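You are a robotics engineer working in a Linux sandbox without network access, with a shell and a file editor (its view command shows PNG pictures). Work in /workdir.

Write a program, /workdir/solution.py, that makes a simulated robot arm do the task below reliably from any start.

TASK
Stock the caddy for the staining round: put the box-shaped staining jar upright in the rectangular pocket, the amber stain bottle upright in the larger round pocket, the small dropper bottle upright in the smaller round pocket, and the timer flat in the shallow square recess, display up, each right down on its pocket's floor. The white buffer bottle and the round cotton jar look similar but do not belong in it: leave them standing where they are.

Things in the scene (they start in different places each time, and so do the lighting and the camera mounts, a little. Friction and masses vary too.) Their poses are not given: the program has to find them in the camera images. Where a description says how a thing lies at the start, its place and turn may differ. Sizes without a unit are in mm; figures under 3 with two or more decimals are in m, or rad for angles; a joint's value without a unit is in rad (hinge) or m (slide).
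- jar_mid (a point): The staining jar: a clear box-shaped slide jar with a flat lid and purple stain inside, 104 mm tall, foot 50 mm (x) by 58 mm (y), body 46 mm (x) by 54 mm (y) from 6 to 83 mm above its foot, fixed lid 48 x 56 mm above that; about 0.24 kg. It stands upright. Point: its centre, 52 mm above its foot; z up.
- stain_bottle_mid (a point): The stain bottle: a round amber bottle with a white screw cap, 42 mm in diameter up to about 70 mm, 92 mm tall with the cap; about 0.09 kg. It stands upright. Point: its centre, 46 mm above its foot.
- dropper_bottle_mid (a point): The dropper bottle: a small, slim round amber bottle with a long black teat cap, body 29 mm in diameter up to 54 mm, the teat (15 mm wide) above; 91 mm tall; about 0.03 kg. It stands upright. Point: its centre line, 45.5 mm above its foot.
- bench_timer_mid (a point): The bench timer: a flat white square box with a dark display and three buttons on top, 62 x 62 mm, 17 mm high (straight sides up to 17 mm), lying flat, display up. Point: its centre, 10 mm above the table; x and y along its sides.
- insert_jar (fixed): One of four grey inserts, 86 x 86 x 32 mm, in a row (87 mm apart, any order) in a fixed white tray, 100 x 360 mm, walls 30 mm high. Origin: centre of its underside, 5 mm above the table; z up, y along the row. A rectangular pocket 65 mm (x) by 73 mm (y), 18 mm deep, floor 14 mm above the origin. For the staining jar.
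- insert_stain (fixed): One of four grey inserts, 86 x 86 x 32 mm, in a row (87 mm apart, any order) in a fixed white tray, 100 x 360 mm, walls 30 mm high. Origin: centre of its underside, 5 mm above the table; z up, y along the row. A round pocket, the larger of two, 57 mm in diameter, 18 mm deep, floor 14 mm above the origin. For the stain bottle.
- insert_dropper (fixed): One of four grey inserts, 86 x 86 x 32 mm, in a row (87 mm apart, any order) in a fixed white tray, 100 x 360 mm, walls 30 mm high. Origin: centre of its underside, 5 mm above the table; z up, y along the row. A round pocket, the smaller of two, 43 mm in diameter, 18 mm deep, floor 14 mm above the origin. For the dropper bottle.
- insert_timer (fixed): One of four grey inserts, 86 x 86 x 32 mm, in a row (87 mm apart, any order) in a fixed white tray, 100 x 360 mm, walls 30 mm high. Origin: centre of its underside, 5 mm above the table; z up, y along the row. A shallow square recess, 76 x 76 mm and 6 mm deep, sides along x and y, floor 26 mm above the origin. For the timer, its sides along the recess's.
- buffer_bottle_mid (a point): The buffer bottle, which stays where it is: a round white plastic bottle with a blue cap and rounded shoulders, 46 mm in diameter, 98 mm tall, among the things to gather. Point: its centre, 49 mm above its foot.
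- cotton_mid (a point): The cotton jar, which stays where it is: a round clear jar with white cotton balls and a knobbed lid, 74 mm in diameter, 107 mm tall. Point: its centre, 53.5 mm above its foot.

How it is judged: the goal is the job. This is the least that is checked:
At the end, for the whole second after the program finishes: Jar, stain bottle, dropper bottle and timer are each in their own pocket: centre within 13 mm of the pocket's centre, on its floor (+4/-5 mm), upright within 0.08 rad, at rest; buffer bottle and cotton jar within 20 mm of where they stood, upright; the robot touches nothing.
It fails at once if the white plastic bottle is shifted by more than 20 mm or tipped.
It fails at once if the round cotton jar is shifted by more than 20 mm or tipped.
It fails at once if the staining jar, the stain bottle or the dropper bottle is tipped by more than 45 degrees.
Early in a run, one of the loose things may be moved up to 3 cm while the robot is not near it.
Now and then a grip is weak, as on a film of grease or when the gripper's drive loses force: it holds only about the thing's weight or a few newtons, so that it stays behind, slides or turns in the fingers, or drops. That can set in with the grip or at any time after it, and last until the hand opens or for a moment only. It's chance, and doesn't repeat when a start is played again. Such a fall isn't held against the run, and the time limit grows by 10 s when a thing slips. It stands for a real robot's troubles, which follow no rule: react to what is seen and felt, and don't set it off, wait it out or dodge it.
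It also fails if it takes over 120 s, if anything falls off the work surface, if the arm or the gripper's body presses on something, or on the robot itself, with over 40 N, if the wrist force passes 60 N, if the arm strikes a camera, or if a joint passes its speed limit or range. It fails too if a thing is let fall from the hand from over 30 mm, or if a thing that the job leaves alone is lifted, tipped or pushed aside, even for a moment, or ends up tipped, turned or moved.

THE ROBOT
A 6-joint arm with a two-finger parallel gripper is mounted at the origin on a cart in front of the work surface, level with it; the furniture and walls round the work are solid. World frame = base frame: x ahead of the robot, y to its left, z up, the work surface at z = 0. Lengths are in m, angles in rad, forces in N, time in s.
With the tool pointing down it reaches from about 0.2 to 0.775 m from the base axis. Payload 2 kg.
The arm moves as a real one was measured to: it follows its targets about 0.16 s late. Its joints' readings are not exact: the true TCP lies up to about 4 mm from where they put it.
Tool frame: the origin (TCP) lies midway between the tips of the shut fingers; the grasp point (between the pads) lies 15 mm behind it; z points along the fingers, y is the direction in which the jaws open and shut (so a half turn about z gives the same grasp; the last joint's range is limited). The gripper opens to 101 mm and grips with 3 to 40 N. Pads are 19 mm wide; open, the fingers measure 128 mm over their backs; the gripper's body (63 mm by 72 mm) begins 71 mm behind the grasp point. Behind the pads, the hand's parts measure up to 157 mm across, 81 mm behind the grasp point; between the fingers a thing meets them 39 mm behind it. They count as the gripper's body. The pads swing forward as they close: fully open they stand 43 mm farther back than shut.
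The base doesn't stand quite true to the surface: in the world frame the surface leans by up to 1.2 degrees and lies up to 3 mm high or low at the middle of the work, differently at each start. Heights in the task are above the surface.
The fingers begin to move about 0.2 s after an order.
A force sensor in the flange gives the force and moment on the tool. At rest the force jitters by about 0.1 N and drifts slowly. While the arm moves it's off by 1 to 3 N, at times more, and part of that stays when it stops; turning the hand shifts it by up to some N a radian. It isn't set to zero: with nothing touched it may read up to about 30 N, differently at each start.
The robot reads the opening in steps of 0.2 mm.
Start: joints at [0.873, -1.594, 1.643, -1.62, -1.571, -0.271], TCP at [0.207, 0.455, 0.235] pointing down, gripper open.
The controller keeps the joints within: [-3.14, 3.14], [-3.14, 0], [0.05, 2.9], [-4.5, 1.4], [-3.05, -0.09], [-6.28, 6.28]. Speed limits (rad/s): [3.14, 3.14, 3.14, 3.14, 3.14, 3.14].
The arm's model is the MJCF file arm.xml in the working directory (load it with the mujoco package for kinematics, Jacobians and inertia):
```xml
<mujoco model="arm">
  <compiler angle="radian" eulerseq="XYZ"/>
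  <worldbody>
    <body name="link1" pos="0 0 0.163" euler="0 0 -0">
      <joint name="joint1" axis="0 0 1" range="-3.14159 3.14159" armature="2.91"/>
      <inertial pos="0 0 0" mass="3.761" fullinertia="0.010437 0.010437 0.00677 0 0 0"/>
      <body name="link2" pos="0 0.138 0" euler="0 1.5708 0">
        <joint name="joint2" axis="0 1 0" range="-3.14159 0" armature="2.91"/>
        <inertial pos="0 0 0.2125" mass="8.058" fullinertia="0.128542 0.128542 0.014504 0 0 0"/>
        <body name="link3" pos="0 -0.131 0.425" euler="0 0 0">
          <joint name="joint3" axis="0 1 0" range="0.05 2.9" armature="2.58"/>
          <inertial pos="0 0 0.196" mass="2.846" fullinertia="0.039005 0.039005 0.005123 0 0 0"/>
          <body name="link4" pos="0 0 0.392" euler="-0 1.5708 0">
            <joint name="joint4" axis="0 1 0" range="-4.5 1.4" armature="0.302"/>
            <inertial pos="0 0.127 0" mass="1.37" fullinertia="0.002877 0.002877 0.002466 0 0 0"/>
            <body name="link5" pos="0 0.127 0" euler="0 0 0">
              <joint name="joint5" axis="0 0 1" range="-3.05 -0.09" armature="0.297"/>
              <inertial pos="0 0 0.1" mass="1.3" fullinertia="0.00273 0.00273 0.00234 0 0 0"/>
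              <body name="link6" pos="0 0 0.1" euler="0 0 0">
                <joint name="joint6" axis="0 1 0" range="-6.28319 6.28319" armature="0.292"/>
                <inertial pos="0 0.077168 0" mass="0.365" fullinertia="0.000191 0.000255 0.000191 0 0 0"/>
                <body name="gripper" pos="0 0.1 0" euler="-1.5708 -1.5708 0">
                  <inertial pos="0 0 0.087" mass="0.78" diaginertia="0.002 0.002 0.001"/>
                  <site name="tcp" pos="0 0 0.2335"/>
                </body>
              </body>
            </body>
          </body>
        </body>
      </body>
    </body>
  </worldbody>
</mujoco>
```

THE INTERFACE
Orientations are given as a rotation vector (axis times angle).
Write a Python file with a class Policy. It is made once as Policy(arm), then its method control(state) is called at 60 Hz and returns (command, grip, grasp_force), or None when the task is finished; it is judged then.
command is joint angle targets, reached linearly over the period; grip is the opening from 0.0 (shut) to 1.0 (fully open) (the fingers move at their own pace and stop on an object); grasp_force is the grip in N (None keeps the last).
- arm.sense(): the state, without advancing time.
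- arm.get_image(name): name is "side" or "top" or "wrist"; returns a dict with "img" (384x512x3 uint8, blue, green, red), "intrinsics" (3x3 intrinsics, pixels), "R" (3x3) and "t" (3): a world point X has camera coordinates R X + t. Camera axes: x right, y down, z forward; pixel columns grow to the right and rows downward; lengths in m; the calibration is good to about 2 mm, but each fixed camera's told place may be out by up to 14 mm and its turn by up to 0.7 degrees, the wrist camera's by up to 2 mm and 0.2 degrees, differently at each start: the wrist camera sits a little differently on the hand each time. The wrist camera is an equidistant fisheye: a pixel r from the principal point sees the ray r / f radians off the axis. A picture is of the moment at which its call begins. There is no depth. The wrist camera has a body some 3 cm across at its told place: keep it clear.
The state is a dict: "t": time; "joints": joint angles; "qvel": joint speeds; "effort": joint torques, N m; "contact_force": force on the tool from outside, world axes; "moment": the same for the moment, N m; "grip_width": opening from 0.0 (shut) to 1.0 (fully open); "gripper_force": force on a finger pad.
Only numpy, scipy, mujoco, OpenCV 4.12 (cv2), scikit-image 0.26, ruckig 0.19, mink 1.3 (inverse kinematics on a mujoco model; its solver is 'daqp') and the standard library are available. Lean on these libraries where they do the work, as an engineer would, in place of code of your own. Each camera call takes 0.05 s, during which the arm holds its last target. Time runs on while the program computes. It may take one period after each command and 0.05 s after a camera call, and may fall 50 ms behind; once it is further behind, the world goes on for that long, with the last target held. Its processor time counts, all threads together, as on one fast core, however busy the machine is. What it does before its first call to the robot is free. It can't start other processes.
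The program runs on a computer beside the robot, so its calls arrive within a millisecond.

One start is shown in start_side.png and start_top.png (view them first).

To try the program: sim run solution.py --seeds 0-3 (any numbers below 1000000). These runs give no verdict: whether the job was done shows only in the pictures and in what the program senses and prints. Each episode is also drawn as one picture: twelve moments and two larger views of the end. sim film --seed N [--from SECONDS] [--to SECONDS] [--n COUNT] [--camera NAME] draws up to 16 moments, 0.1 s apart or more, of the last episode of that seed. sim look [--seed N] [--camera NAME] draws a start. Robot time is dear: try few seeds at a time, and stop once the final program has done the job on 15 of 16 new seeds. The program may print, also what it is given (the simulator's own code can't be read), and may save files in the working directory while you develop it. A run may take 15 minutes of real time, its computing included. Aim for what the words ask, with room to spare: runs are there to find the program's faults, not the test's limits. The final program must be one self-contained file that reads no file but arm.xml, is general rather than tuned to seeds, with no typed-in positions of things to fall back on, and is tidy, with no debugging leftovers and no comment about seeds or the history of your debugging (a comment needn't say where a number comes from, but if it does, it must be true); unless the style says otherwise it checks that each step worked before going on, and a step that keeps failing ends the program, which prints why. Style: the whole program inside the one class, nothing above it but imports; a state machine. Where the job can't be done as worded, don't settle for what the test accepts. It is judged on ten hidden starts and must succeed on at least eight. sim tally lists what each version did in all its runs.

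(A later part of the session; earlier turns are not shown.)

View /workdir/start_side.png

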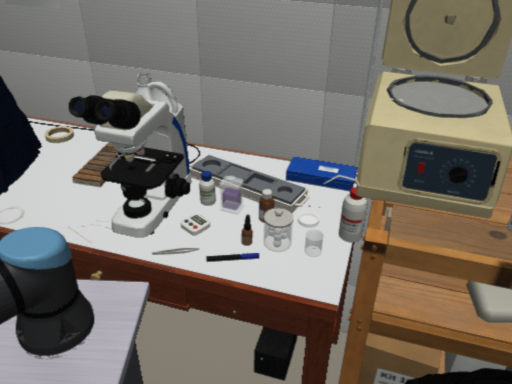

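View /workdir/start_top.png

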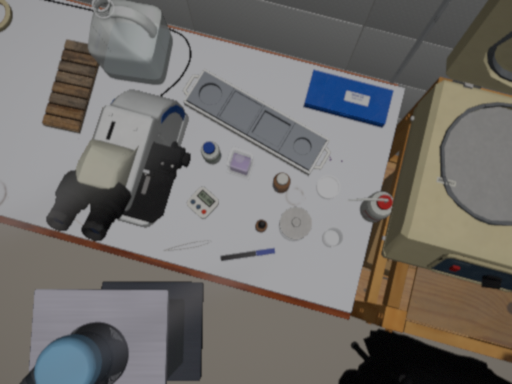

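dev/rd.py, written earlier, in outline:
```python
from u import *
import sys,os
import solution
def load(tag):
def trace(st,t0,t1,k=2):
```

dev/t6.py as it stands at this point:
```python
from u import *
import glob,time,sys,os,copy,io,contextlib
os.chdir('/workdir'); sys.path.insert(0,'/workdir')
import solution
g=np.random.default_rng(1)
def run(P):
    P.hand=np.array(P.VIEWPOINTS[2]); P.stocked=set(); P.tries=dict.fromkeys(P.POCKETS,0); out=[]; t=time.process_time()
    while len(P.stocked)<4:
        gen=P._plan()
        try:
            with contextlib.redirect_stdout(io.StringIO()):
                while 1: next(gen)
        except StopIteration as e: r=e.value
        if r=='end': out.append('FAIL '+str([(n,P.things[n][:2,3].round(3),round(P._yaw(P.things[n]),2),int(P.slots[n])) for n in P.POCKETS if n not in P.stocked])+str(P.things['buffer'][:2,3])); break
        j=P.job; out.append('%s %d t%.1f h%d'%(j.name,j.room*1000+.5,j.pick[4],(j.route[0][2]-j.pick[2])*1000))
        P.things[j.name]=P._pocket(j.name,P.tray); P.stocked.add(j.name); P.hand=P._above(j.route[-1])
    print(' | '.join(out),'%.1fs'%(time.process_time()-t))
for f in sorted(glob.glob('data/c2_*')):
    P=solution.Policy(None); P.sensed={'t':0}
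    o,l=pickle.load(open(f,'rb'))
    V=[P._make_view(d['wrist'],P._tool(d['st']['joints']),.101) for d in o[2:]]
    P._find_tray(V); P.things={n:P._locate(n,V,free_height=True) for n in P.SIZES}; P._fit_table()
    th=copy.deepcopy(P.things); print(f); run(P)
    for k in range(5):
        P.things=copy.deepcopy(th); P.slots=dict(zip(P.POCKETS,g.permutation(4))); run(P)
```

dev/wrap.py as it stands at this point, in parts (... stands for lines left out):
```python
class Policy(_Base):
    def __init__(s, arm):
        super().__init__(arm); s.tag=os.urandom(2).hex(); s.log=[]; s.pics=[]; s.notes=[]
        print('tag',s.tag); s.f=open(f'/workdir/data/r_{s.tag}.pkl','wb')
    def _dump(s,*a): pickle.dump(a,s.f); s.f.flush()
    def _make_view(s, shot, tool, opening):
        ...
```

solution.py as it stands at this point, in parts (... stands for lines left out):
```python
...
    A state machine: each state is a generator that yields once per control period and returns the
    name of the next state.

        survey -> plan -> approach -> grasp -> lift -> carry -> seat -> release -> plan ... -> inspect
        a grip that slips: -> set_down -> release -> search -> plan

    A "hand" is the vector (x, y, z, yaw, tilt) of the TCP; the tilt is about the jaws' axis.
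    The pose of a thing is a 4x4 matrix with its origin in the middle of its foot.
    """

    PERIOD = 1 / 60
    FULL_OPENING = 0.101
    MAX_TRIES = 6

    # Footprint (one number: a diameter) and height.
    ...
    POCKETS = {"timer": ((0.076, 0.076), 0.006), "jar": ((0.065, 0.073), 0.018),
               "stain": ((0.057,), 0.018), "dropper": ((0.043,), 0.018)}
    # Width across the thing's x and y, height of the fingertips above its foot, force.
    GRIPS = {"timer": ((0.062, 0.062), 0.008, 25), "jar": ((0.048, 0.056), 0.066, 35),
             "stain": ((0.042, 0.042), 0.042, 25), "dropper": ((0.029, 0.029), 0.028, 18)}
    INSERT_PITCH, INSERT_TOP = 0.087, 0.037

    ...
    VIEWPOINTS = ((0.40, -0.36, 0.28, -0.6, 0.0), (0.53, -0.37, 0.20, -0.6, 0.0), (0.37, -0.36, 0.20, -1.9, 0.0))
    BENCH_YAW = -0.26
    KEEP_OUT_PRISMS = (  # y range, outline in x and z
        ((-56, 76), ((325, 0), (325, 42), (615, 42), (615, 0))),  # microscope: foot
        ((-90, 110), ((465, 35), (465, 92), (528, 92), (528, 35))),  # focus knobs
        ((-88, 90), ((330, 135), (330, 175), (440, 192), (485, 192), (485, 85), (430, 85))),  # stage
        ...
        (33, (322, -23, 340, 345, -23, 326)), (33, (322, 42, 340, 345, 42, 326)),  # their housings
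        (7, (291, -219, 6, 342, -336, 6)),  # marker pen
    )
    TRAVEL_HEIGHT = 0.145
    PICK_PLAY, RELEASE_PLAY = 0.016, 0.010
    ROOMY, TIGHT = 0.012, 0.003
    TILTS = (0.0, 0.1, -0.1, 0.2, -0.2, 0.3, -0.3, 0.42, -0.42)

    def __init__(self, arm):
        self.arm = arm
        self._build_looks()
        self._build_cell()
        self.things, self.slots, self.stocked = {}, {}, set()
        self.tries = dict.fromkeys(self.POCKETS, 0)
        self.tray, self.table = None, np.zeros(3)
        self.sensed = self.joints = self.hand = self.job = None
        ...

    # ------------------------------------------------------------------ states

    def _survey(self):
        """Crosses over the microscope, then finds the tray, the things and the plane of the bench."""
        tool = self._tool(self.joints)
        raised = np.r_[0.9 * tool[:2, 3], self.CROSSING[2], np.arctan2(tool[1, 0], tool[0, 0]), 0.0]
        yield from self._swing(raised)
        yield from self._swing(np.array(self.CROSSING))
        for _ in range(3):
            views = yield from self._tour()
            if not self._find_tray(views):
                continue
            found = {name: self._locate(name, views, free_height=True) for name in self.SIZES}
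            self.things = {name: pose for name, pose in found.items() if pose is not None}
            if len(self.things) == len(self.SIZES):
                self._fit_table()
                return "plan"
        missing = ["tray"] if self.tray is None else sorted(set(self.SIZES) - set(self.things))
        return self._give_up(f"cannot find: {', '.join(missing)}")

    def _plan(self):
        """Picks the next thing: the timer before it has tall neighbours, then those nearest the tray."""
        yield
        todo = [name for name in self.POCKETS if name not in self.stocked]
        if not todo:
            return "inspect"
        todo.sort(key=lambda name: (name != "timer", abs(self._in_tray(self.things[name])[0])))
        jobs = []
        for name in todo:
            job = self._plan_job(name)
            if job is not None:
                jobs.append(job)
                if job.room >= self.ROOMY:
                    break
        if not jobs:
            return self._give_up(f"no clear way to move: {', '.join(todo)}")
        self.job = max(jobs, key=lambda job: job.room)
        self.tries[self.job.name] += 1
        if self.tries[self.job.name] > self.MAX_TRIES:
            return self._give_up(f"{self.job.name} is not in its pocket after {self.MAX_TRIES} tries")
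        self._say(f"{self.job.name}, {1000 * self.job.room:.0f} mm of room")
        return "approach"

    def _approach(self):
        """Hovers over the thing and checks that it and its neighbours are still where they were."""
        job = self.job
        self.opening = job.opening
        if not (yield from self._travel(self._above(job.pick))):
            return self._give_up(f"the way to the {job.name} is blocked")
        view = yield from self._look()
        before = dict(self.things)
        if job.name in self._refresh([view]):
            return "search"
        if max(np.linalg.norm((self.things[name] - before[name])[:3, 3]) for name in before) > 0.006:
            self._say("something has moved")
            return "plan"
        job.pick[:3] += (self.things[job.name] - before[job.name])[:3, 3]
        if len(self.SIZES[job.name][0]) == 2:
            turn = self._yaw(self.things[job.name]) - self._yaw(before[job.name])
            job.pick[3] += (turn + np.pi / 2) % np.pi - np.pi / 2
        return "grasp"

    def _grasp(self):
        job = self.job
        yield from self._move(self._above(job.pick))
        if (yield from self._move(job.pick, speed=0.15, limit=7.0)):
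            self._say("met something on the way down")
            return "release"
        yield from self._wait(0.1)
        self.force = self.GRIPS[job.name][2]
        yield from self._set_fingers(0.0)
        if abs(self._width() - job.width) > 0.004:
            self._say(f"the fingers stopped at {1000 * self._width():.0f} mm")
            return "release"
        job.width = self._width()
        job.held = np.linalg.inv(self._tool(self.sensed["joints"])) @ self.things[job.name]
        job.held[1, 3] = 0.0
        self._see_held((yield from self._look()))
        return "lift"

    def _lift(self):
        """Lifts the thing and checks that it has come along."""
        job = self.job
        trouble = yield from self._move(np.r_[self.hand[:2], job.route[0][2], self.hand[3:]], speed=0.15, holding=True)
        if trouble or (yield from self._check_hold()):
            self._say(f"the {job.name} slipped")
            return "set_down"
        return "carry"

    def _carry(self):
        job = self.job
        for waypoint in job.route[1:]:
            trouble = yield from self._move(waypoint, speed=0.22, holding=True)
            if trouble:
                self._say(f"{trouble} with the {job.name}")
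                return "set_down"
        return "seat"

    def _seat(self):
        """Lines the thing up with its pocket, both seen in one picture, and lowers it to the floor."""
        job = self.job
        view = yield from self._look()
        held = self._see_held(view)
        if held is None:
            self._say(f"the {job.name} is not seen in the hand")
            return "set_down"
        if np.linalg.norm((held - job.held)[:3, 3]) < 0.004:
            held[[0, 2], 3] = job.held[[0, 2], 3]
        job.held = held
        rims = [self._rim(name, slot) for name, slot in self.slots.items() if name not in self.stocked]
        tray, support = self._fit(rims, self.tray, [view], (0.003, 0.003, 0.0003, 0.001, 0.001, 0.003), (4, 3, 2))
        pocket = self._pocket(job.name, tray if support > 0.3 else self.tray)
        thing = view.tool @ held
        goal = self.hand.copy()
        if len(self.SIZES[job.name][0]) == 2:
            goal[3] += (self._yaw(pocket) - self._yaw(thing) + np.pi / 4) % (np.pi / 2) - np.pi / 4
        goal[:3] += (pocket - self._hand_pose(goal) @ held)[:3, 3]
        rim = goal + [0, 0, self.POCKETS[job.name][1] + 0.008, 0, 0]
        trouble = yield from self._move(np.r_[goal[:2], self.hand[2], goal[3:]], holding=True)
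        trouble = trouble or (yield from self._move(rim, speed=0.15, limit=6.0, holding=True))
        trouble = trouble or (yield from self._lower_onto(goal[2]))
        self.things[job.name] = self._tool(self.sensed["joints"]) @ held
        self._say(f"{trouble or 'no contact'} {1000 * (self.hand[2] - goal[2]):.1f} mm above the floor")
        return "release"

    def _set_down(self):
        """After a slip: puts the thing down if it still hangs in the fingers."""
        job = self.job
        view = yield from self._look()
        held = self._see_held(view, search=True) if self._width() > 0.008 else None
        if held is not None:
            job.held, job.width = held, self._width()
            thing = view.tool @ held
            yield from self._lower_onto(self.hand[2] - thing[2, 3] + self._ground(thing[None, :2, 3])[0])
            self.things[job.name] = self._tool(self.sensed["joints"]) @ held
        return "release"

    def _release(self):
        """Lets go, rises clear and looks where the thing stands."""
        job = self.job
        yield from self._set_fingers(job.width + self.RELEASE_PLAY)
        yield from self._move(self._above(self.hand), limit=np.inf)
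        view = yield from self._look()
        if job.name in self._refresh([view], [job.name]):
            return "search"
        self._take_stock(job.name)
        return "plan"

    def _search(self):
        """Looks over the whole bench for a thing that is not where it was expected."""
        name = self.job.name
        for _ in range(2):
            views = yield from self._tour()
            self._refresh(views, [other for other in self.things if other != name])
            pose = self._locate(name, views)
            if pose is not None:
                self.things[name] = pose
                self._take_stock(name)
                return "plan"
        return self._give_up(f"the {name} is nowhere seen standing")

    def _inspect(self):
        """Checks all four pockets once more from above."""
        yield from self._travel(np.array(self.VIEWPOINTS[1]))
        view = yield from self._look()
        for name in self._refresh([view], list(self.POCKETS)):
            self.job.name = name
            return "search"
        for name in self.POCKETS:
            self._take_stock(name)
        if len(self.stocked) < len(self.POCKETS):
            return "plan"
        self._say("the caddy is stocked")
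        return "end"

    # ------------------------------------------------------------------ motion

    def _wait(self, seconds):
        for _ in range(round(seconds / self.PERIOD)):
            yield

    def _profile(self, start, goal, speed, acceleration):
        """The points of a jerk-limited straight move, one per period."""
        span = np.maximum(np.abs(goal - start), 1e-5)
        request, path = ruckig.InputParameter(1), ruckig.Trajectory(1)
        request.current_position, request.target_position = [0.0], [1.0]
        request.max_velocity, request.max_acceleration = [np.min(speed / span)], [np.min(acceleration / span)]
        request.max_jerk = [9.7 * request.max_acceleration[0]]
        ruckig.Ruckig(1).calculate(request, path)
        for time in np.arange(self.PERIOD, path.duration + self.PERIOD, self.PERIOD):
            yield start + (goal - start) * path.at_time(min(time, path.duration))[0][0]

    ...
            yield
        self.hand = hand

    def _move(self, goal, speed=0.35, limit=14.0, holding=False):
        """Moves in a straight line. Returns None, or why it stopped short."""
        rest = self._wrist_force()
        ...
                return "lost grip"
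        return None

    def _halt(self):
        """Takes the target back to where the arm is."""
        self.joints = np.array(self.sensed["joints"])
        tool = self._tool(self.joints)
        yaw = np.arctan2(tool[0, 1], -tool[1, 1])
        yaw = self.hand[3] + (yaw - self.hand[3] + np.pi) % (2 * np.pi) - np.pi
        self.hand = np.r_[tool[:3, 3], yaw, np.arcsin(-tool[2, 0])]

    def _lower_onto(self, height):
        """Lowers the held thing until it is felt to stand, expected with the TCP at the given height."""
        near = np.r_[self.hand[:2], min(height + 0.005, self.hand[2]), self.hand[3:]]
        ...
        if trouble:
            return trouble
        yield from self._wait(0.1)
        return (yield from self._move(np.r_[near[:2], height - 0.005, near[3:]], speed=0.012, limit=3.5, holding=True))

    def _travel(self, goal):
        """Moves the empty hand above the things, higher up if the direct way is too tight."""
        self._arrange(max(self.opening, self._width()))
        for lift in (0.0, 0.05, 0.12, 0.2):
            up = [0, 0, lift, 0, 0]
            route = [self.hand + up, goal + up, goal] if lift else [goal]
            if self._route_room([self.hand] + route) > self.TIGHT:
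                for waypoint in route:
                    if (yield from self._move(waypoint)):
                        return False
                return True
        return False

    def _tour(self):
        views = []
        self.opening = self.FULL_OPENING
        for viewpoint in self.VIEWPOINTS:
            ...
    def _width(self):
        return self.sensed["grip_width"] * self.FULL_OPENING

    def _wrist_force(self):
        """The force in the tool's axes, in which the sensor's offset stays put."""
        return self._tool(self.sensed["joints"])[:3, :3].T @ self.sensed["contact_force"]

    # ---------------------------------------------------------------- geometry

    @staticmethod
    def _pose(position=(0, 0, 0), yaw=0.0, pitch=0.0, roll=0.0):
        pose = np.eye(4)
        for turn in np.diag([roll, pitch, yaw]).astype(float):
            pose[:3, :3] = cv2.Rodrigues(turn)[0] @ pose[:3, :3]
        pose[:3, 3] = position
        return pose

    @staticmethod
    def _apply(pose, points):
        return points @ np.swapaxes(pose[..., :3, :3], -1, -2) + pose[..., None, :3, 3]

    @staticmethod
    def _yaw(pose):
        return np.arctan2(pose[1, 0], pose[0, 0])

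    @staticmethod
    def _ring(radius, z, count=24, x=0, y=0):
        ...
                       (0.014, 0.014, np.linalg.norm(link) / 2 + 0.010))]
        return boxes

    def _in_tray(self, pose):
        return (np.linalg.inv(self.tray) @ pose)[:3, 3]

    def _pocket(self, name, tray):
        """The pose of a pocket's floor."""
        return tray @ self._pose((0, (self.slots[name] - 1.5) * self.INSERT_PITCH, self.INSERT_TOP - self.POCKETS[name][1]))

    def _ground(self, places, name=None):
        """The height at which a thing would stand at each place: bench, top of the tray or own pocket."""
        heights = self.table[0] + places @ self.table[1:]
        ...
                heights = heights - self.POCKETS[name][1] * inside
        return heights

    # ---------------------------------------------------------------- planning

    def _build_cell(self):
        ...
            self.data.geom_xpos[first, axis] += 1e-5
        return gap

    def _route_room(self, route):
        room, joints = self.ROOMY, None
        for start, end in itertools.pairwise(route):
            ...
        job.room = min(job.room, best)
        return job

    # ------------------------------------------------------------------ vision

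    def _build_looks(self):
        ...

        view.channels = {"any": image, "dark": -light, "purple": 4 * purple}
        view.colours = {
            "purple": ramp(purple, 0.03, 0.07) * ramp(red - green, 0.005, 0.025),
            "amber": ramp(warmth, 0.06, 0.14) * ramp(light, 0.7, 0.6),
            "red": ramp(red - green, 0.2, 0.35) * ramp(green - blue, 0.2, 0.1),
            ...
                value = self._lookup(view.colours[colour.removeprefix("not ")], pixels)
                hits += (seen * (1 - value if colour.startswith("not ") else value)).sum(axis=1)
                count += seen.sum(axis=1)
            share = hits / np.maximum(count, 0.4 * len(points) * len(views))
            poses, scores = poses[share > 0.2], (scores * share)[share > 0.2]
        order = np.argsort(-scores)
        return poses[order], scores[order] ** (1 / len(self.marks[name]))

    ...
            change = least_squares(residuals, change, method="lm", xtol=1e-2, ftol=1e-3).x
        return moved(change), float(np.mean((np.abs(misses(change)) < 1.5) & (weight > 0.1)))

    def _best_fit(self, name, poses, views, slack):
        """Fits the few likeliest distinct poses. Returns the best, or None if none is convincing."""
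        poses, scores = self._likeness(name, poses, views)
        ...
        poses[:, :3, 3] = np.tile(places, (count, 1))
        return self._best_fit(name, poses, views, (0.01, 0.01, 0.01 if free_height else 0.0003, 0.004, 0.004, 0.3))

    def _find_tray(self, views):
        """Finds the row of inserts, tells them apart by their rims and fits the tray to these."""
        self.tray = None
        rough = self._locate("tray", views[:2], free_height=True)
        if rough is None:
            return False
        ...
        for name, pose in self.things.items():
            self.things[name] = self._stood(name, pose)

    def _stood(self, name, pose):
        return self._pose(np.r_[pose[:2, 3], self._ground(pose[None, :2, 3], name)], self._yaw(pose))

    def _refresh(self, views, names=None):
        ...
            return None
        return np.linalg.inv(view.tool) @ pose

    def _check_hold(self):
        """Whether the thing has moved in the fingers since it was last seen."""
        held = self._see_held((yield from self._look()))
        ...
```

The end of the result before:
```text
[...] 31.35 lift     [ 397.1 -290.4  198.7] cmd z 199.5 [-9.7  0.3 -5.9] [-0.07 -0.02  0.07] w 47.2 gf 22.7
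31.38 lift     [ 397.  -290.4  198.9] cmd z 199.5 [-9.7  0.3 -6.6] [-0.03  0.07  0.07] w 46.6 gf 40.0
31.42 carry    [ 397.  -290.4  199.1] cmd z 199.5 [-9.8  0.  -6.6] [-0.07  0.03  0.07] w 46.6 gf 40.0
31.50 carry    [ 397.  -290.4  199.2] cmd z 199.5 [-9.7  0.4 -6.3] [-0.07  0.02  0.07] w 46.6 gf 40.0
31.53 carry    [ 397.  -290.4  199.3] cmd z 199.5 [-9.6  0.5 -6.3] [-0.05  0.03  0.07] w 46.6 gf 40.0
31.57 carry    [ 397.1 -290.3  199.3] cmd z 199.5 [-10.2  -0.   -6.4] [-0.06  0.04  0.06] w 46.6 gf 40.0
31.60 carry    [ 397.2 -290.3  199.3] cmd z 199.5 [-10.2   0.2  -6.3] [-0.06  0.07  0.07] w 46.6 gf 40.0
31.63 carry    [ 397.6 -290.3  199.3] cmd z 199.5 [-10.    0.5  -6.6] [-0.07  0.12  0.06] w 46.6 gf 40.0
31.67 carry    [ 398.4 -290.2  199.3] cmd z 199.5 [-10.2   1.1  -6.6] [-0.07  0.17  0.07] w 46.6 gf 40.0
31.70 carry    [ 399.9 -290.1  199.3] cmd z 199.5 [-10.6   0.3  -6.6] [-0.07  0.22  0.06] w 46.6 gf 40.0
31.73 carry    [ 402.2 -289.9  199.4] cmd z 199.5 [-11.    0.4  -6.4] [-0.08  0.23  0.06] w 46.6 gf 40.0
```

```bash
cd /workdir; python - <<'E'
s=open('solution.py').read()
def between(a,b,new):
    global s
    i=s.index(a); j=s.index(b,i); s=s[:i]+new+s[j:]
def rep(a,b):
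    global s
    assert s.count(a)==1,(a,s.count(a)); s=s.replace(a,b)

between("        survey -> plan","    A \"hand\"",'''        survey -> plan -> approach -> grasp -> lift -> carry -> seat -> release -> plan ... -> inspect
        a slip while lifting:    lift -> set_down -> release -> plan
        a slip on the way:       carry or seat -> regain -> carry, or release if the thing is gone
        a thing not found again: -> search -> plan

''')
rep("MAX_TRIES = 6","MAX_TRIES, MAX_UPSETS = 8, 3")
rep('''    GRIPS = {"timer": ((0.062, 0.062), 0.008, 25), "jar": ((0.048, 0.056), 0.066, 35),
             "stain": ((0.042, 0.042), 0.042, 25), "dropper": ((0.029, 0.029), 0.028, 18)}''',
'''    GRIPS = {"timer": ((0.061, 0.061), 0.008, 25), "jar": ((0.047, 0.055), 0.064, 35),
             "stain": ((0.041, 0.041), 0.040, 25), "dropper": ((0.028, 0.028), 0.028, 18)}''')
rep("        ((-56, 76),","        ((-550, 500), ((260, -50), (260, -5), (850, -5), (850, -50))),  # bench top\n        ((-56, 76),")
between("    TRAVEL_HEIGHT =","    def __init__",'''    TRAVEL_HEIGHT = 0.145  # of the empty hand
    CARRY_LOW, CARRY_HIGH = 0.026, 0.105  # of a thing's foot above the tray
    PICK_PLAY, RELEASE_PLAY = 0.017, 0.011  # how much wider than the thing the fingers open
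    ROOMY, TIGHT = 0.012, 0.002  # the gap to obstacles that is aimed for, and the least accepted
    TILTS = (0.0, 0.1, -0.1, 0.2, -0.2, 0.3, -0.3, 0.42, -0.42)
    RIGHTING_TILTS = (0.6, -0.6, 0.78, -0.78, 0.95, -0.95)

''')
between("    def _survey(self):","    # ------------------------------------------------------------------ motion",'''    def _survey(self):
        """Crosses over the microscope, then finds the tray, the things and the plane of the bench."""
        tool = self._tool(self.joints)
        yield from self._swing(np.r_[0.9 * tool[:2, 3], self.CROSSING[2], self._yaw(tool), 0.0])
        yield from self._swing(np.array(self.CROSSING))
        for attempt in range(3):
            views = yield from self._tour()
            if not self._find_tray(views):
                continue
            found = {name: self._locate(name, views, free_height=True) for name in self.SIZES}
            self.things = {name: pose for name, pose in found.items() if pose is not None}
            # The cotton jar matters only as an obstacle, and may stand out of sight, well clear of the work.
            if set(self.SIZES) - set(self.things) <= ({"cotton"} if attempt else set()):
                self._fit_table()
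                return "plan"
        missing = ["tray"] if self.tray is None else sorted(set(self.SIZES) - set(self.things))
        return self._give_up(f"cannot find: {', '.join(missing)}")

    def _plan(self):
        """Picks the thing to move next, and how."""
        yield
        todo = frozenset(self.POCKETS) - self.stocked
        if not todo:
            return "inspect"
        self.job = self._plan_order(todo, {})[1]
        if self.job is None:
            return self._give_up(f"no clear way to move: {', '.join(sorted(todo))}")
        self.tries[self.job.name] += 1
        if self.tries[self.job.name] > self.MAX_TRIES:
            return self._give_up(f"the {self.job.name} is not in its pocket after {self.MAX_TRIES} tries")
        self._say(f"{self.job.name} next, with {1000 * self.job.room:.0f} mm of room")
        return "approach"

    def _approach(self):
        """Hovers over the thing and checks that it and its neighbours are still where they were."""
        job = self.job
        self.opening = job.width + self.PICK_PLAY
        if not (yield from self._travel(self._above(job.pick))):
            return self._give_up(f"the way to the {job.name} is blocked")
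        view = yield from self._look()
        before = dict(self.things)
        if job.name in self._refresh([view], set(self.things) - self.stocked):
            return "search"
        moved = [name for name in before if np.linalg.norm((self.things[name] - before[name])[:3, 3]) > 0.006]
        turn = (self._yaw(self.things[job.name]) - self._yaw(before[job.name]) + np.pi / 2) % np.pi - np.pi / 2
        if not self._is_box(job.name) or self._leans(before[job.name]):
            turn = 0.0
        if moved or abs(turn) > 0.15:
            self._say(f"moved: {', '.join(moved or [job.name])}")
            return "plan"
        job.pick += np.r_[(self.things[job.name] - before[job.name])[:3, 3], turn, 0]
        return "grasp"

    def _grasp(self):
        """Comes down round the thing, closes, and checks the width at which the fingers stop."""
        job = self.job
        yield from self._move(self._above(job.pick))
        if (yield from self._move(job.pick, speed=0.15, limit=7.0)):
            self._say("met something on the way down")
            return "release"
        yield from self._wait(0.1)
        self.force = self.GRIPS[job.name][2]
        yield from self._set_fingers(0.0)
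        if abs(self._width() - job.width) > 0.004:
            self._say(f"the fingers stopped at {1000 * self._width():.0f} mm")
            return "release"
        job.width = self._width()
        job.held = np.linalg.inv(self._tool(self.sensed["joints"])) @ self.things[job.name]
        job.held[1, 3] = 0.0
        return "lift"

    def _lift(self):
        """Lifts the thing and checks that it has come along in a firm grip."""
        job = self.job
        top = np.r_[self.hand[:2], job.route.pop(0)[2], self.hand[3:]]
        trouble = yield from self._move(top, speed=0.15, holding=True, firmly=True)
        if not trouble and self._update_held((yield from self._look())) > 0.006:
            trouble = "slid"
        if trouble:
            self._say(f"{job.name}: {trouble}")
            return "set_down"
        return "carry"

    def _set_down(self):
        """Puts a thing that has slipped back where it was lifted from, if it still hangs in the fingers."""
        job = self.job
        yield from self._set_fingers(0.0)
        if self._width() > 0.005:
            job.width = self._width()
            self._update_held((yield from self._look()))
            rise = (self._hand_pose(self.hand) @ job.held - self.things[job.name])[2, 3]
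            if rise > 0.002:
                yield from self._lower_onto(self.hand[2] - rise)
        return "release"

    def _carry(self):
        job = self.job
        while job.route:
            trouble = yield from self._move(job.route[0], speed=0.22, holding=True)
            if trouble:
                self._say(f"{job.name}: {trouble}")
                return "regain"
            job.route.pop(0)
        return "seat"

    def _regain(self):
        """After trouble on the way: goes on, as much higher as the thing hangs lower, unless it is gone."""
        job = self.job
        yield from self._set_fingers(0.0)
        job.upsets += 1
        self.things[job.name] = self._stood(job.name, self._hand_pose(self.hand) @ job.held)
        if self._width() < 0.005:
            self._say(f"the {job.name} has fallen")
            return "release"
        job.width = self._width()
        self._update_held((yield from self._look()))
        foot = self._hand_pose(self.hand) @ job.held
        rise = self.tray[2, 3] + self.INSERT_TOP + self.CARRY_LOW - foot[2, 3]
        if job.upsets > self.MAX_UPSETS:
            yield from self._lower_onto(self.hand[2] - (foot - self.things[job.name])[2, 3])
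            return "release"
        level = self.hand[2] + max(rise, 0.0)
        job.route = [np.r_[hand[:2], max(hand[2], level), hand[3:]] for hand in [self.hand] + job.route]
        return "carry"

    def _seat(self):
        """Lines the thing up with its pocket, both seen in one picture, and lowers it to the floor."""
        job = self.job
        view = yield from self._look()
        self._update_held(view)
        rims = [self._rim(name, slot) for name, slot in self.slots.items() if name not in self.stocked]
        tray, support = self._fit(rims, self.tray, [view], (0.003, 0.003, 0.0003, 0.001, 0.001, 0.003), (4, 3, 2))
        pocket = self._pocket(job.name, tray if support > 0.3 else self.tray)
        goal = self._hand_over(pocket)
        rim = goal + [0, 0, self.POCKETS[job.name][1] + 0.008, 0, 0]
        trouble = yield from self._move(np.r_[goal[:2], max(self.hand[2], rim[2]), goal[3:]], holding=True)
        trouble = trouble or (yield from self._move(rim, speed=0.12, limit=6.0, holding=True))
        trouble = trouble or (yield from self._lower_onto(goal[2]))
        gap = self.hand[2] - goal[2]
        if gap > 0.005:
            self._say(f"{job.name}: {trouble} {1000 * gap:.0f} mm above the floor")
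            return "regain"
        self.things[job.name] = self._stood(job.name, self._hand_pose(self.hand) @ job.held)
        return "release"

    def _release(self):
        """Lets go, rises clear and looks where the thing stands."""
        job = self.job
        if self._width() > 0.005:
            yield from self._set_fingers(max(self._width() + self.RELEASE_PLAY, job.width))
        yield from self._move(self._above(self.hand), limit=np.inf)
        if self._leans(self.things[job.name]) or self._refresh([(yield from self._look())], [job.name]):
            return "search"
        self._take_stock(job.name)
        return "plan"

    def _search(self):
        """Looks over the whole bench for a thing that is not where it was expected."""
        name = self.job.name
        self.searches += 1
        if self.searches > self.MAX_TRIES:
            return self._give_up(f"the {name} cannot be found")
        views = yield from self._tour()
        self._refresh(views, set(self.things) - {name})
        pose = self._locate_fallen(name, views)
        if pose is None:
            self._say(f"the {name} is not seen")
            return "search"
        self.things[name] = pose
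        self._take_stock(name)
        return "plan"

    def _inspect(self):
        """Checks all four pockets once more, with the hand well above them."""
        yield from self._travel(np.array(self.VIEWPOINTS[1]))
        unseen = self._refresh([(yield from self._look())], self.POCKETS)
        if unseen:
            unseen = self._refresh((yield from self._tour()), unseen)
        if unseen:
            self.job.name = unseen[0]
            return "search"
        self.stocked = {name for name in self.POCKETS if self._is_seated(name)}
        if len(self.stocked) < len(self.POCKETS):
            return "plan"
        self._say("the caddy is stocked")
        return "end"

''')
rep("self.tries = dict.fromkeys(self.POCKETS, 0)","self.tries, self.searches = dict.fromkeys(self.POCKETS, 0), 0")
between("    def _move(self","    def _halt",'''    def _move(self, goal, speed=0.35, limit=12.0, holding=False, firmly=False):
        """Moves in a straight line, watching the force and the grip. Returns None, or why it stopped short."""
        rest = np.array(self.sensed["contact_force"])
        drift = 0.1 if np.abs(goal - self.hand)[3:].max() > 0.1 else 0.0  # turning shifts the sensor's offset
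        path = self._profile(self.hand, goal, [speed] * 3 + [1.8, 0.9], [1.0] * 3 + [5.0, 3.0])
        for hand in itertools.chain(path, itertools.repeat(np.array(goal), 6)):
            joints = self._solve(hand, self.joints)
            if joints is None:
                return "out of reach"
            self.hand, self.joints = hand, joints
            yield
            push = self.sensed["contact_force"] - rest
            rest += drift * push
            if holding and self._width() < self.job.width - 0.003:
                return self._halt("lost grip")
            if firmly and self.sensed["gripper_force"] < 0.4 * self.force:
                return self._halt("weak grip")
            if np.linalg.norm(push) > limit:
                return self._halt("contact")
        return None

''')
rep('''    def _halt(self):
        """Takes the target back to where the arm is."""''','''    def _halt(self, reason):
        """Takes the target back to where the arm is, and passes the reason on."""''')
rep("np.arcsin(-tool[2, 0])]\n","np.arcsin(-tool[2, 0])]\n        return reason\n")
rep("height - 0.005, near[3:]]","height - 0.006, near[3:]]")
between("    def _travel(self","    def _tour",'''    def _travel(self, goal):
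        """Moves the empty hand above the things, higher up if the direct way is tight. True if it got there."""
        self._arrange(max(self.opening, self._width()))
        enough = min(0.7 * self.ROOMY, self._room(self.joints), self._room(self._solve(goal))) - 0.001
        for lift in (0.0, 0.05, 0.12, 0.2, 0.3):
            up = [0, 0, lift, 0, 0]
            route = [self.hand + up, goal + up, goal] if lift else [goal]
            if self._route_room([self.hand] + route, enough) >= enough:
                for waypoint in route:
                    if (yield from self._move(waypoint)):
                        return False
                return True
        return False

''')
between("    def _wrist_force","    # ---------------------------------------------------------------- geometry","")
rep('''    @staticmethod
    def _ring(''','''    @staticmethod
    def _leans(pose):
        return pose[2, 2] < np.cos(0.1)

    def _is_box(self, name):
        return len(self.SIZES[name][0]) == 2

    @staticmethod
    def _ring(''')
between("    def _in_tray","    def _pocket(","")
between("    def _ground(","    # ---------------------------------------------------------------- planning",'''    def _ground(self, name, places):
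        """The height at which a thing would stand at each place: on the bench, on the tray or in a pocket."""
        heights = self.table[0] + places @ self.table[1:]
        if self.tray is not None:
            local = (places - self.tray[:2, 3]) @ self.tray[:2, :2]
            heights = heights + self.INSERT_TOP * np.all(np.abs(local) < (0.05, 0.18), axis=1)
            for pocket, (outline, depth) in self.POCKETS.items():
                play = (np.array(outline) - min(self.SIZES[name][0])) / 2
                offset = np.abs(local - (0, (self.slots[pocket] - 1.5) * self.INSERT_PITCH))
                heights = heights - depth * np.all((offset < play + 0.005) & (play > 0), axis=1)
        return heights

    def _stood(self, name, pose):
        """The pose set upright on whatever is below it."""
        return self._pose(np.r_[pose[:2, 3], self._ground(name, pose[None, :2, 3])], self._yaw(pose))

    def _is_seated(self, name):
        offset = np.linalg.inv(self._pocket(name, self.tray)) @ self.things[name]
        square = not self._is_box(name) or abs((self._yaw(offset) + np.pi / 4) % (np.pi / 2) - np.pi / 4) < 0.12
        return square and not self._leans(offset) and np.linalg.norm(offset[:2, 3]) < 0.0065 and abs(offset[2, 3]) < 0.004

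    def _take_stock(self, name):
        seated = self._is_seated(name)
        self.stocked = self.stocked | {name} if seated else self.stocked - {name}
        self._say(f"the {name} is {'in' if seated else 'not in'} its pocket")

''')
between("    def _route_room","    # ------------------------------------------------------------------ vision",'''    def _route_room(self, route, least):
        """The room along a route; gives up as soon as it is less than the least of interest."""
        room, joints = self.ROOMY, None
        for start, end in itertools.pairwise(route):
            count = 2 + int(np.max(np.abs(end - start) / (0.02, 0.02, 0.03, 0.2, 0.08)))
            for hand in np.linspace(start, end, count):
                joints = self._solve(hand, joints)
                room = min(room, self._room(joints))
                if room < least:
                    return room
        return room

    def _holds(self, name, pose, tilt, play):
        """The clear ways to hold a thing at a pose; tilt is the hand's once the thing is upright."""
        if self._leans(pose):  # the jaws lie across the lean
            heading, lean = np.arctan2(pose[1, 2], pose[0, 2]), np.arccos(pose[2, 2])
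            turns = [(heading, tilt + lean), (heading + np.pi, tilt - lean)]
        else:
            count = 4 if self._is_box(name) else 16
            turns = [(self._yaw(pose) + 2 * np.pi * index / count, tilt) for index in range(count)]
        widths, height, _ = self.GRIPS[name]
        tips = pose[:3, 3] + pose[:3, 2] * (height + 0.0095 * abs(np.sin(tilt)))
        holds = []
        for yaw, pitch in turns:
            yaw = (yaw + 4.9) % (2 * np.pi) - 4.9  # the camera never has to swing past the microscope's side
            axes = self._pose(yaw=yaw, pitch=pitch)[:3, :3]
            width = widths[np.argmax(np.abs(axes[:, 1] @ pose[:3, :2]))]
            hand = np.r_[tips - axes[:, 2] * self._pad_setback(width), yaw, pitch]
            if abs(pitch) < 1.1:
                holds.append(SimpleNamespace(hand=hand, width=width, joints=self._solve(hand), room=self.ROOMY))
        for width, extra in itertools.product(set(widths), (play, 0.0)):
            self._arrange(width + extra, ignore=(name, "tray") if pose[2, 3] > 0.015 else (name,))
            for hold in holds:
                if hold.width == width and hold.room > self.TIGHT:
                    hold.room = min(hold.room, self._room(hold.joints))
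        return [hold for hold in holds if hold.room > self.TIGHT]

    def _plan_order(self, todo, known):
        """The cost of the best order in which to move these things, and its first job."""
        if todo and todo not in known:
            known[todo] = 100.0 * len(todo), None
            away = {name: abs((np.linalg.inv(self.tray) @ self.things[name])[0, 3]) for name in todo}
            for name in sorted(todo, key=lambda name: (name != "timer", away[name])):
                job = self._plan_job(name)
                if job is None or job.cost >= known[todo][0] - 0.3:
                    continue
                start, self.things[name] = self.things[name], self._pocket(name, self.tray)
                cost = job.cost + self._plan_order(todo - {name}, known)[0]
                self.things[name] = start
                if cost < known[todo][0]:
                    known[todo] = cost, job
                if cost < 0.3 * len(todo):
                    break
        return known.get(todo, (0.0, None))

    def _plan_job(self, name):
        """The least tilted roomy grip on a thing with a clear way into its pocket, or None."""
        start, pocket = self.things[name], self._pocket(name, self.tray)
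        best, least = None, self.TIGHT
        for tilt in self.TILTS + (self.RIGHTING_TILTS if self._leans(start) else ()):
            picks = self._holds(name, start, tilt, self.PICK_PLAY)
            places = self._holds(name, pocket, tilt, self.RELEASE_PLAY) if picks else []
            options = []
            for pick, place in itertools.product(picks, places):
                if pick.width == place.width and min(pick.room, place.room) > least:
                    turning = (abs(pick.hand[3] - place.hand[3]) + 0.3 * abs(pick.hand[3] - self.hand[3])
                               + 0.3 * abs(place.hand[3] + 1.7))
                    options.append((0.001 * turning + 0.2 * pick.width - min(pick.room, place.room), pick, place))
            for _, pick, place in sorted(options, key=lambda option: option[0])[:3]:
                job = self._plan_route(name, pick.hand, place.hand, pick.width, least)
                if job is not None:
                    best, least = job, job.room + 0.0015
                    if least > self.ROOMY:
                        return best
        return best

    def _plan_route(self, name, pick, place, width, least):
        """A job that carries low where there is room, round a neighbour if need be, else over the top."""
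        held = np.linalg.inv(self._hand_pose(pick)) @ self.things[name]
        limit = self.ROOMY
        for hand, play in ((pick, self.PICK_PLAY), (place, self.RELEASE_PLAY)):
            self._arrange(width + play, ignore=(name, "tray"))
            limit = min(limit, self._route_room([hand, self._above(hand)], least))
        self._arrange(width, ignore=(name,), held=(name, held))
        way = place - pick
        aside = np.r_[np.array([-way[1], way[0]]) / max(np.linalg.norm(way[:2]), 1e-6), 0, 0, 0]
        rim = place[2] + self.POCKETS[name][1]
        job = None
        for height, detour in itertools.chain(itertools.product([self.CARRY_LOW], (0, 0.04, -0.04, 0.08, -0.08)),
                                              itertools.product([self.CARRY_HIGH], (0, 0.06, -0.06))):
            if limit < least:
                break
            route = [pick, (pick + place) / 2 + detour * aside, place] if detour else [pick, place]
            route = [np.r_[hand[:2], rim + height, hand[3:]] for hand in route]
            room = min(limit, self._route_room(route, least))
            if room >= least:
                high = height == self.CARRY_HIGH
                job = SimpleNamespace(name=name, pick=pick.copy(), width=width, held=held, room=room, upsets=0,
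                                      route=route + high * [np.r_[place[:2], rim + self.CARRY_LOW, place[3:]]],
                                      cost=((self.ROOMY - room) / 0.004) ** 2 + 0.8 * high)
                least = room + 0.003
        return job

    def _hand_over(self, pocket):
        """The hand that stands the held thing upright and square on a pocket's floor."""
        job, hand = self.job, self.hand.copy()
        axis = (self._pose(yaw=-hand[3]) @ self._hand_pose(hand) @ job.held)[:3, 2]
        righted = hand - [0, 0, 0, 0, np.arctan2(axis[0], axis[2])]
        self._arrange(job.width, ignore=(job.name, "tray"))
        for hand in (righted, hand):
            if self._is_box(job.name):
                turn = self._yaw(pocket) - self._yaw(self._hand_pose(hand) @ job.held)
                hand[3] += (turn + np.pi / 4) % (np.pi / 2) - np.pi / 4
            hand[:3] += (pocket - self._hand_pose(hand) @ job.held)[:3, 3]
            if self._room(self._solve(hand)) > 0:
                break
        return hand

''')
rep('''"purple": ramp(purple, 0.03, 0.07) * ramp(red - green, 0.005, 0.025)''','''"purple": ramp(purple, 0.022, 0.05) * ramp(red - green, 0.003, 0.018)''')
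rep('''            share = hits / np.maximum(count, 0.4 * len(points) * len(views))
            poses, scores = poses[share > 0.2], (scores * share)[share > 0.2]
''','''            hidden = len(points) * len(views) - count
            share = (hits + 0.1 * hidden) / (count + 0.3 * hidden)
            keep = hits > 0.2 * np.maximum(count, 0.3 * hidden)
            poses, scores = poses[keep], (scores * share)[keep]
''')
between("    def _best_fit","    def _find_tray",'''    def _best_fit(self, name, poses, views, slack, expected=None):
        """Fits the expected pose and then the likeliest distinct ones. Returns the best if it is convincing."""
        def likeliest(poses):
            poses = self._likeness(name, poses, views)[0]
            while len(poses):
                yield poses[0]
                difference = np.abs(poses[:, :3] - poses[0, :3]) / (0.4, 0.4, 0.25, 0.008)
                poses = poses[difference.max(axis=(1, 2)) > 1]

        best, best_merit = None, 0.3
        for guess in itertools.chain([] if expected is None else [expected], itertools.islice(likeliest(poses), 14)):
            pose, support = self._fit(self.parts[name], guess, views, slack)
            merit = support ** 2 * self._likeness(name, pose[None], views)[1].sum()
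            if merit > best_merit:
                best, best_merit = pose, merit
            if best_merit > (0.5 if guess is expected else 0.7):
                break
        return best

    @staticmethod
    def _places(area, step):
        return np.stack(np.meshgrid(*[np.arange(low, high, step) for low, high in area]), -1).reshape(-1, 2)

    @staticmethod
    def _spread(poses, places):
        """Each of the poses shifted to each of the places."""
        spread = np.repeat(poses, len(places), axis=0)
        spread[:, :3, 3] += np.tile(places, (len(poses), 1))
        return spread

    def _upright_poses(self, name, area):
        places = self._places(area, 0.01 if name == "tray" else 0.004)
        span, count = {"tray": (np.pi, 48), "jar": (np.pi, 12), "timer": (2 * np.pi, 32)}.get(name, (0, 1))
        turns = [self._pose(yaw=span * (index / count - 0.5)) for index in range(count)]
        return self._spread(turns, np.c_[places, self._ground(name, places)])

    def _locate(self, name, views, near=None, free_height=False):
        """Searches the work area, or just round a pose, for a thing standing upright."""
        poses = self._upright_poses(name, self.WORK_AREA if near is None else near[:2, 3:] + [-0.045, 0.045])
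        slack = 0.01, 0.01, 0.01 if free_height else 0.0003, 0.004, 0.004, 0.3
        return self._best_fit(name, poses, views, slack, near)

    def _locate_fallen(self, name, views):
        """Searches the work area for a thing that may stand, lean or lie."""
        poses = [self._upright_poses(name, self.WORK_AREA)]
        footprint, height = self.SIZES[name]
        places = self._places(self.WORK_AREA, 0.008)
        for lean in () if name == "timer" else (0.4, 0.8, 1.2, np.pi / 2):
            middle = (height * np.cos(lean) + footprint[0] * np.sin(lean)) / 2
            turns = [self._pose((0, 0, middle), heading, lean) @ self._pose((0, 0, -height / 2), spin)
                     for heading in np.arange(16) * np.pi / 8 for spin in (0, np.pi / 2)[:len(footprint)]]
            spread = self._spread(turns, np.c_[places, self._ground(name, places)])
            poses.append(self._likeness(name, spread, views)[0])
        pose = self._best_fit(name, np.concatenate(poses), views, (0.02, 0.02, 0.02, 0.3, 0.3, 0.3))
        if pose is None or self._leans(pose):
            return pose
        return self._locate(name, views, near=self._stood(name, pose))

''')
between("    def _stood(self, name, pose):\n        return self._pose(np.r_[pose[:2, 3], self._ground(pose","ZZZZ" if 0 else "    def _check_hold",'')
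s=s[:s.index("    def _check_hold")]+'''    def _refresh(self, views, names):
        """Updates the poses of the named things. Returns those that are not seen."""
        unseen = []
        for name in sorted(names):
            old = self.things[name]
            if self._leans(old):
                pose = self._best_fit(name, old[None], views, (0.002, 0.002, 0.002, 0.02, 0.02, 0.02))
            else:
                pose = self._locate(name, views, near=self._stood(name, old))
            if pose is None:
                unseen.append(name)
            else:
                self.things[name] = pose
        return unseen

    def _update_held(self, view):
        """Measures how the thing sits in the fingers. Returns how far its foot has moved there."""
        job = self.job
        pads = self._pose((0, 0, -0.015 - self._pad_setback(job.width)))
        down = -view.tool[2, :3]
        shifts = np.array([slide * down + (side, 0, 0) for slide in np.arange(-0.004, 0.08, 0.004) for side in (-0.006, 0, 0.006)])
        slid = self._spread([job.held], shifts)
        poses = np.concatenate([view.tool @ pads @ self._pose(pitch=turn) @ np.linalg.inv(pads) @ slid
                                for turn in np.arange(-0.7, 0.71, 0.1)])
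        expected = view.tool @ job.held
        pose = self._best_fit(job.name, poses, [view], (0.001, 0.001, 0.005, 0.03, 0.03, 0.03), expected)
        if pose is None:
            return 0.0
        held = np.linalg.inv(view.tool) @ pose
        shift = np.linalg.norm((held - job.held)[:3, 3])
        job.held = held
        return shift
'''
rep('''        self.tray = None
        rough =''','''        self.tray = None
        rough =''')
open('solution.py','w').write(s)
E
cat > dev/wrap.py <<'E'

import os, pickle
_Base = Policy
class Policy(_Base):
    def __init__(s, arm):
        super().__init__(arm); s.tag=os.urandom(2).hex(); s.weak=False
        print('tag',s.tag); s.f=open(f'/workdir/data/r_{s.tag}.pkl','wb')
    def _dump(s,*a): pickle.dump(a,s.f); s.f.flush()
    def _make_view(s, shot, tool, opening):
        s._dump('pic',s.sensed['t'],s.state,shot,tool,opening,dict(s.things),s.job and dict(vars(s.job)),s.tray,dict(s.slots),s.table)
        return super()._make_view(shot,tool,opening)
    def _update_held(s,v):
        o=s.job.held; r=super()._update_held(v); h=s.job.held
        w=cv2.Rodrigues(h[:3,:3]@o[:3,:3].T)[0].ravel()
        if h is o: print('        held: unseen',s.state)
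        elif r>.0025 or abs(w).max()>.03: print('        held',s.state,np.round(1000*(h-o)[:3,3],1),np.round(w,3))
        return r
    def _lower_onto(s,h):
        r=yield from super()._lower_onto(h); s.low='%s %.1f'%(r,1000*(s.hand[2]-h)); return r
    def _take_stock(s,n):
        o=np.linalg.inv(s._pocket(n,s.tray))@s.things[n]; say=s._say
        s._say=lambda t:say(t+' off %s lean %.2f [%s]'%(np.round(1000*o[:3,3],1),np.arccos(min(1,o[2,2])),getattr(s,'low','')))
        super()._take_stock(n); s._say=say
    def control(s, st):
        r=super().control(st)
        w=s.state in('lift','carry','seat') and st['gripper_force']<.7*s.force
        if w and not s.weak: print('        pad force sag at %.2f %s'%(st['t'],s.state))
        s.weak=w
        s._dump('st',st,s.state,None if s.hand is None else s.hand.copy(),s.opening,s.job and s.job.name)
        return r
E
cat > dev/t7.py <<'E'
from rd import *
import glob,time,types
# replay all recorded pictures through the current vision
rows={}
for f in sorted(glob.glob('data/r_*')):
    st,p=load(f[7:11])
    if len(p)<4: continue
    P=solution.Policy(None); t0=time.process_time()
    V=[P._make_view(*a[2:5]) for a in p[:3]]; ok=P._find_tray(V); th={n:P._locate(n,V,free_height=True) for n in P.SIZES}
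    print(f,ok,P.slots==p[3][8],[n if th[n] is None else int(1000*np.linalg.norm((th[n]-p[3][5].get(n,th[n]))[:2,3])) for n in th],'%.1fs'%(time.process_time()-t0))
    for t,state,shot,tool,op,things,job,tray,slots,table in p[3:]:
        P.things,P.tray,P.slots,P.table=dict(things),tray,slots,table; v=P._make_view(shot,tool,op); n=job['name']
        def merit(n,T):
            s=P._fit(P.parts[n],T,[v],(1e-4,)*6,(2,))[1]; return round(s*s*P._likeness(n,T[None],[v])[1].sum(),2)
        if state in('lift','seat'):
            P.job=types.SimpleNamespace(**job); r=P._update_held(v); rows.setdefault((state,n),[]).append((merit(n,tool@P.job.held),round(r*1000,1)))
        if state in('approach','release','inspect'):
            names=list(things) if state=='approach' else [n] if state=='release' else list(P.POCKETS)
            un=P._refresh([v],names)
            for m in names:
                d=np.linalg.norm((P.things[m]-things[m])[:2,3])
                if d>.005: print('   ',t,state,n,'moved',m,things[m][:2,3],P.things[m][:2,3],merit(m,P.things[m]))
                if m==n or state=='inspect': rows.setdefault((state,m),[]).append((merit(m,P.things[m]) if m not in un else -1,round(d*1000,1)))
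for k in sorted(rows): print(k,' '.join('%.2f/%.0f'%x for x in sorted(rows[k])[:14]))
E
cd dev; export OMP_NUM_THREADS=1; python t7.py > t7.out 2>&1 & sed -i 's/range(5)/range(2)/' t6.py; python t6.py; wait; cat t7.out
```

```text
data/c2_010f91.pkl
jar 12 t0.0 h61 | timer 10 t0.0 h61 | dropper 12 t0.1 h141 | stain 12 t0.1 h62 1.4s
timer 12 t0.1 h141 | jar 12 t0.0 h61 | dropper 12 t0.1 h62 | stain 11 t0.0 h62 0.3s
timer 11 t0.0 h139 | jar 11 t0.0 h62 | dropper 12 t0.1 h63 | stain 11 t0.0 h62 0.3s
data/c2_160b83.pkl
timer 11 t0.1 h140 | stain 12 t0.1 h62 | dropper 11 t0.1 h60 | jar 12 t0.0 h60 0.7s
stain 12 t0.1 h62 | jar 8 t0.0 h61 | timer 9 t0.0 h60 | dropper 11 t0.1 h61 2.7s
timer 11 t0.1 h140 | stain 12 t0.1 h62 | jar 12 t0.0 h60 | dropper 11 t0.1 h61 0.3s
data/c2_4b6db0.pkl
timer 11 t-0.1 h64 | jar 12 t0.0 h66 | stain 12 t0.1 h64 | dropper 12 t0.2 h62 0.5s
timer 11 t-0.1 h63 | jar 12 t0.1 h63 | dropper 12 t0.2 h65 | stain 11 t0.0 h65 0.9s
timer 11 t-0.1 h63 | jar 12 t0.1 h63 | stain 12 t0.0 h66 | dropper 12 t0.2 h64 0.6s
data/c2_6414d4.pkl
timer 12 t0.0 h142 | jar 12 t0.0 h63 | dropper 12 t0.1 h64 | stain 12 t0.2 h64 0.5s
timer 12 t0.0 h142 | jar 11 t0.0 h63 | dropper 11 t0.0 h63 | stain 11 t0.2 h64 0.4s
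timer 12 t0.1 h143 | jar 12 t0.0 h63 | dropper 12 t0.1 h64 | stain 12 t0.2 h64 0.6s
data/c2_714827.pkl
dropper 11 t0.0 h63 | jar 12 t0.0 h141 | timer 7 t0.3 h142 | stain 12 t0.1 h63 1.9s
stain 12 t0.0 h61 | timer 11 t0.1 h63 | dropper 11 t0.0 h63 | jar 12 t0.1 h65 0.9s
dropper 12 t0.1 h64 | stain 12 t0.2 h63 | timer 12 t0.0 h140 | jar 12 t0.0 h63 0.9s
data/c2_93493e.pkl
timer 11 t0.2 h64 | stain 12 t0.0 h60 | dropper 12 t0.0 h62 | jar 11 t0.0 h61 0.2s
timer 10 t0.2 h62 | stain 12 t0.1 h61 | dropper 12 t0.1 h63 | jar 12 t0.0 h61 0.4s
timer 11 t0.2 h63 | stain 11 t0.0 h60 | dropper 12 t0.1 h62 | jar 12 t0.1 h62 0.4s
data/c2_b3604e.pkl
timer 12 t0.1 h64 | dropper 12 t0.0 h65 | stain 12 t0.0 h65 | jar 10 t0.2 h63 0.4s
timer 12 t0.0 h66 | dropper 12 t0.1 h63 | stain 12 t0.0 h65 | jar 12 t0.2 h64 0.4s
timer 12 t0.2 h63 | dropper 12 t0.1 h63 | stain 12 t0.0 h66 | jar 12 t0.2 h65 0.5s
data/c2_bf7ff5.pkl
dropper 12 t0.2 h62 | timer 10 t0.0 h140 | stain 12 t0.1 h62 | jar 10 t0.1 h63 2.5s
dropper 12 t0.2 h62 | timer 12 t0.2 h63 | stain 12 t0.1 h62 | jar 11 t0.1 h141 1.3s
timer 12 t0.1 h141 | stain 11 t0.0 h61 | dropper 12 t0.1 h63 | jar 10 t0.1 h63 0.9s
data/r_1364.pkl True True [0, 0, 0, 0, 0, 0] 1.1s
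    8.9083 approach jar moved jar [ 0.4471 -0.3307] [ 0.427  -0.3306] 1.0
    42.2417 approach timer moved cotton [ 0.3008 -0.4439] [ 0.3058 -0.445 ] 0.48
data/r_1d2d.pkl True True [0, 0, 0, 0, 0, 0] 1.3s
    8.8667 approach stain moved stain [ 0.4152 -0.4235] [ 0.4274 -0.4098] 0.78
data/r_22d8.pkl True True [0, 0, 0, 0, 0, 0] 1.4s
    8.9833 approach jar moved jar [ 0.4277 -0.3271] [ 0.4192 -0.347 ] 1.0
data/r_376d.pkl True True [0, 0, 'stain', 0, 0, 0] 1.6s
data/r_4c90.pkl True True [0, 0, 0, 0, 0, 0] 1.7s
data/r_6c1b.pkl True True [0, 0, 0, 0, 0, 0] 1.4s
    9.35 approach timer moved jar [ 0.334  -0.3461] [ 0.3159 -0.3559] 1.0
data/r_7c87.pkl True True [0, 0, 0, 0, 0, 0] 1.1s
    18.8833 approach stain moved jar [ 0.3923 -0.2571] [ 0.3831 -0.2413] 0.91
    30.1417 approach timer moved jar [ 0.3839 -0.2122] [ 0.3837 -0.2408] 0.99
    31.575 approach timer moved jar [ 0.3841 -0.2121] [ 0.3837 -0.2408] 0.98
    33.0417 approach timer moved jar [ 0.3841 -0.2122] [ 0.3837 -0.2408] 0.99
data/r_b21f.pkl True True [0, 0, 'stain', 0, 0, 0] 1.5s
    8.9083 approach timer moved stain [ 0.3152 -0.3372] [ 0.3315 -0.3497] 0.76
data/r_b869.pkl True True [0, 0, 0, 0, 0, 0] 1.3s
    9.6 approach timer moved timer [ 0.4007 -0.4181] [ 0.4233 -0.4101] 1.0
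data/r_ec18.pkl True True [0, 0, 0, 0, 0, 0] 1.3s
    30.0333 approach timer moved dropper [ 0.6376 -0.2679] [ 0.63   -0.2719] 0.51
('approach', 'dropper') 0.48/0 0.63/0 0.68/2 0.71/3 0.72/1 0.73/1 0.74/1 0.75/1 0.84/0
('approach', 'jar') 0.98/3 0.99/0 0.99/0 0.99/2 1.00/0 1.00/0 1.00/1 1.00/1 1.00/2 1.00/20 1.00/22
('approach', 'stain') 0.66/2 0.67/2 0.72/0 0.74/0 0.75/1 0.76/0 0.76/0 0.76/1 0.76/2 0.78/18 0.81/1
('approach', 'timer') 0.95/0 0.98/0 1.00/0 1.00/0 1.00/0 1.00/0 1.00/0 1.00/0 1.00/0 1.00/0 1.00/0 1.00/0 1.00/0 1.00/1
('inspect', 'dropper') 0.63/3 0.65/1 0.70/1 0.74/1 0.76/2 0.78/3 0.80/1 0.83/0
('inspect', 'jar') 0.93/2 0.95/1 0.96/0 0.96/0 0.98/1 0.99/2 1.00/1 1.00/3
('inspect', 'stain') 0.61/2 0.66/2 0.69/1 0.70/2 0.72/0 0.77/1 0.79/1 0.83/2
('inspect', 'timer') 0.96/1 1.00/0 1.00/0 1.00/1 1.00/2 1.00/2 1.00/2 1.00/2
('lift', 'dropper') 0.00/0 0.00/0 0.00/0 0.00/0 0.20/0 0.45/1 0.48/1 0.51/0 0.52/0
('lift', 'jar') 0.72/1 0.91/2 0.97/0 0.97/0 0.98/0 0.98/1 0.98/2 1.00/1 1.00/1
('lift', 'stain') 0.51/1 0.58/0 0.59/0 0.60/1 0.62/0 0.63/0 0.63/0 0.63/1 0.70/0
('lift', 'timer') 0.77/0 0.77/1 0.87/3 0.88/0 0.88/2 1.00/0 1.00/0 1.00/0 1.00/3
('release', 'dropper') 0.68/0 0.71/0 0.72/1 0.73/0 0.74/0 0.74/1 0.79/1 0.81/2 0.83/2
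('release', 'jar') 0.99/0 0.99/1 1.00/1 1.00/1 1.00/1 1.00/1 1.00/1 1.00/2 1.00/3
('release', 'stain') 0.66/0 0.67/0 0.68/1 0.73/0 0.74/0 0.74/0 0.76/1 0.77/0 0.77/0
('release', 'timer') 0.95/1 0.98/0 0.98/1 1.00/0 1.00/0 1.00/0 1.00/0 1.00/1 1.00/1
('seat', 'dropper') 0.00/0 0.31/19 0.34/18 0.38/12 0.39/33 0.44/0 0.44/1 0.48/0 0.50/0
('seat', 'jar') 0.70/1 0.89/2 0.95/0 0.98/0 0.98/0 0.98/1 0.98/1 0.99/2 1.00/1
('seat', 'stain') 0.43/2 0.50/1 0.53/17 0.55/0 0.55/0 0.57/1 0.67/0 0.67/0 0.69/1
('seat', 'timer') 0.74/0 0.77/0 0.77/1 0.85/3 0.88/2 1.00/0 1.00/0 1.00/0 1.00/3
```

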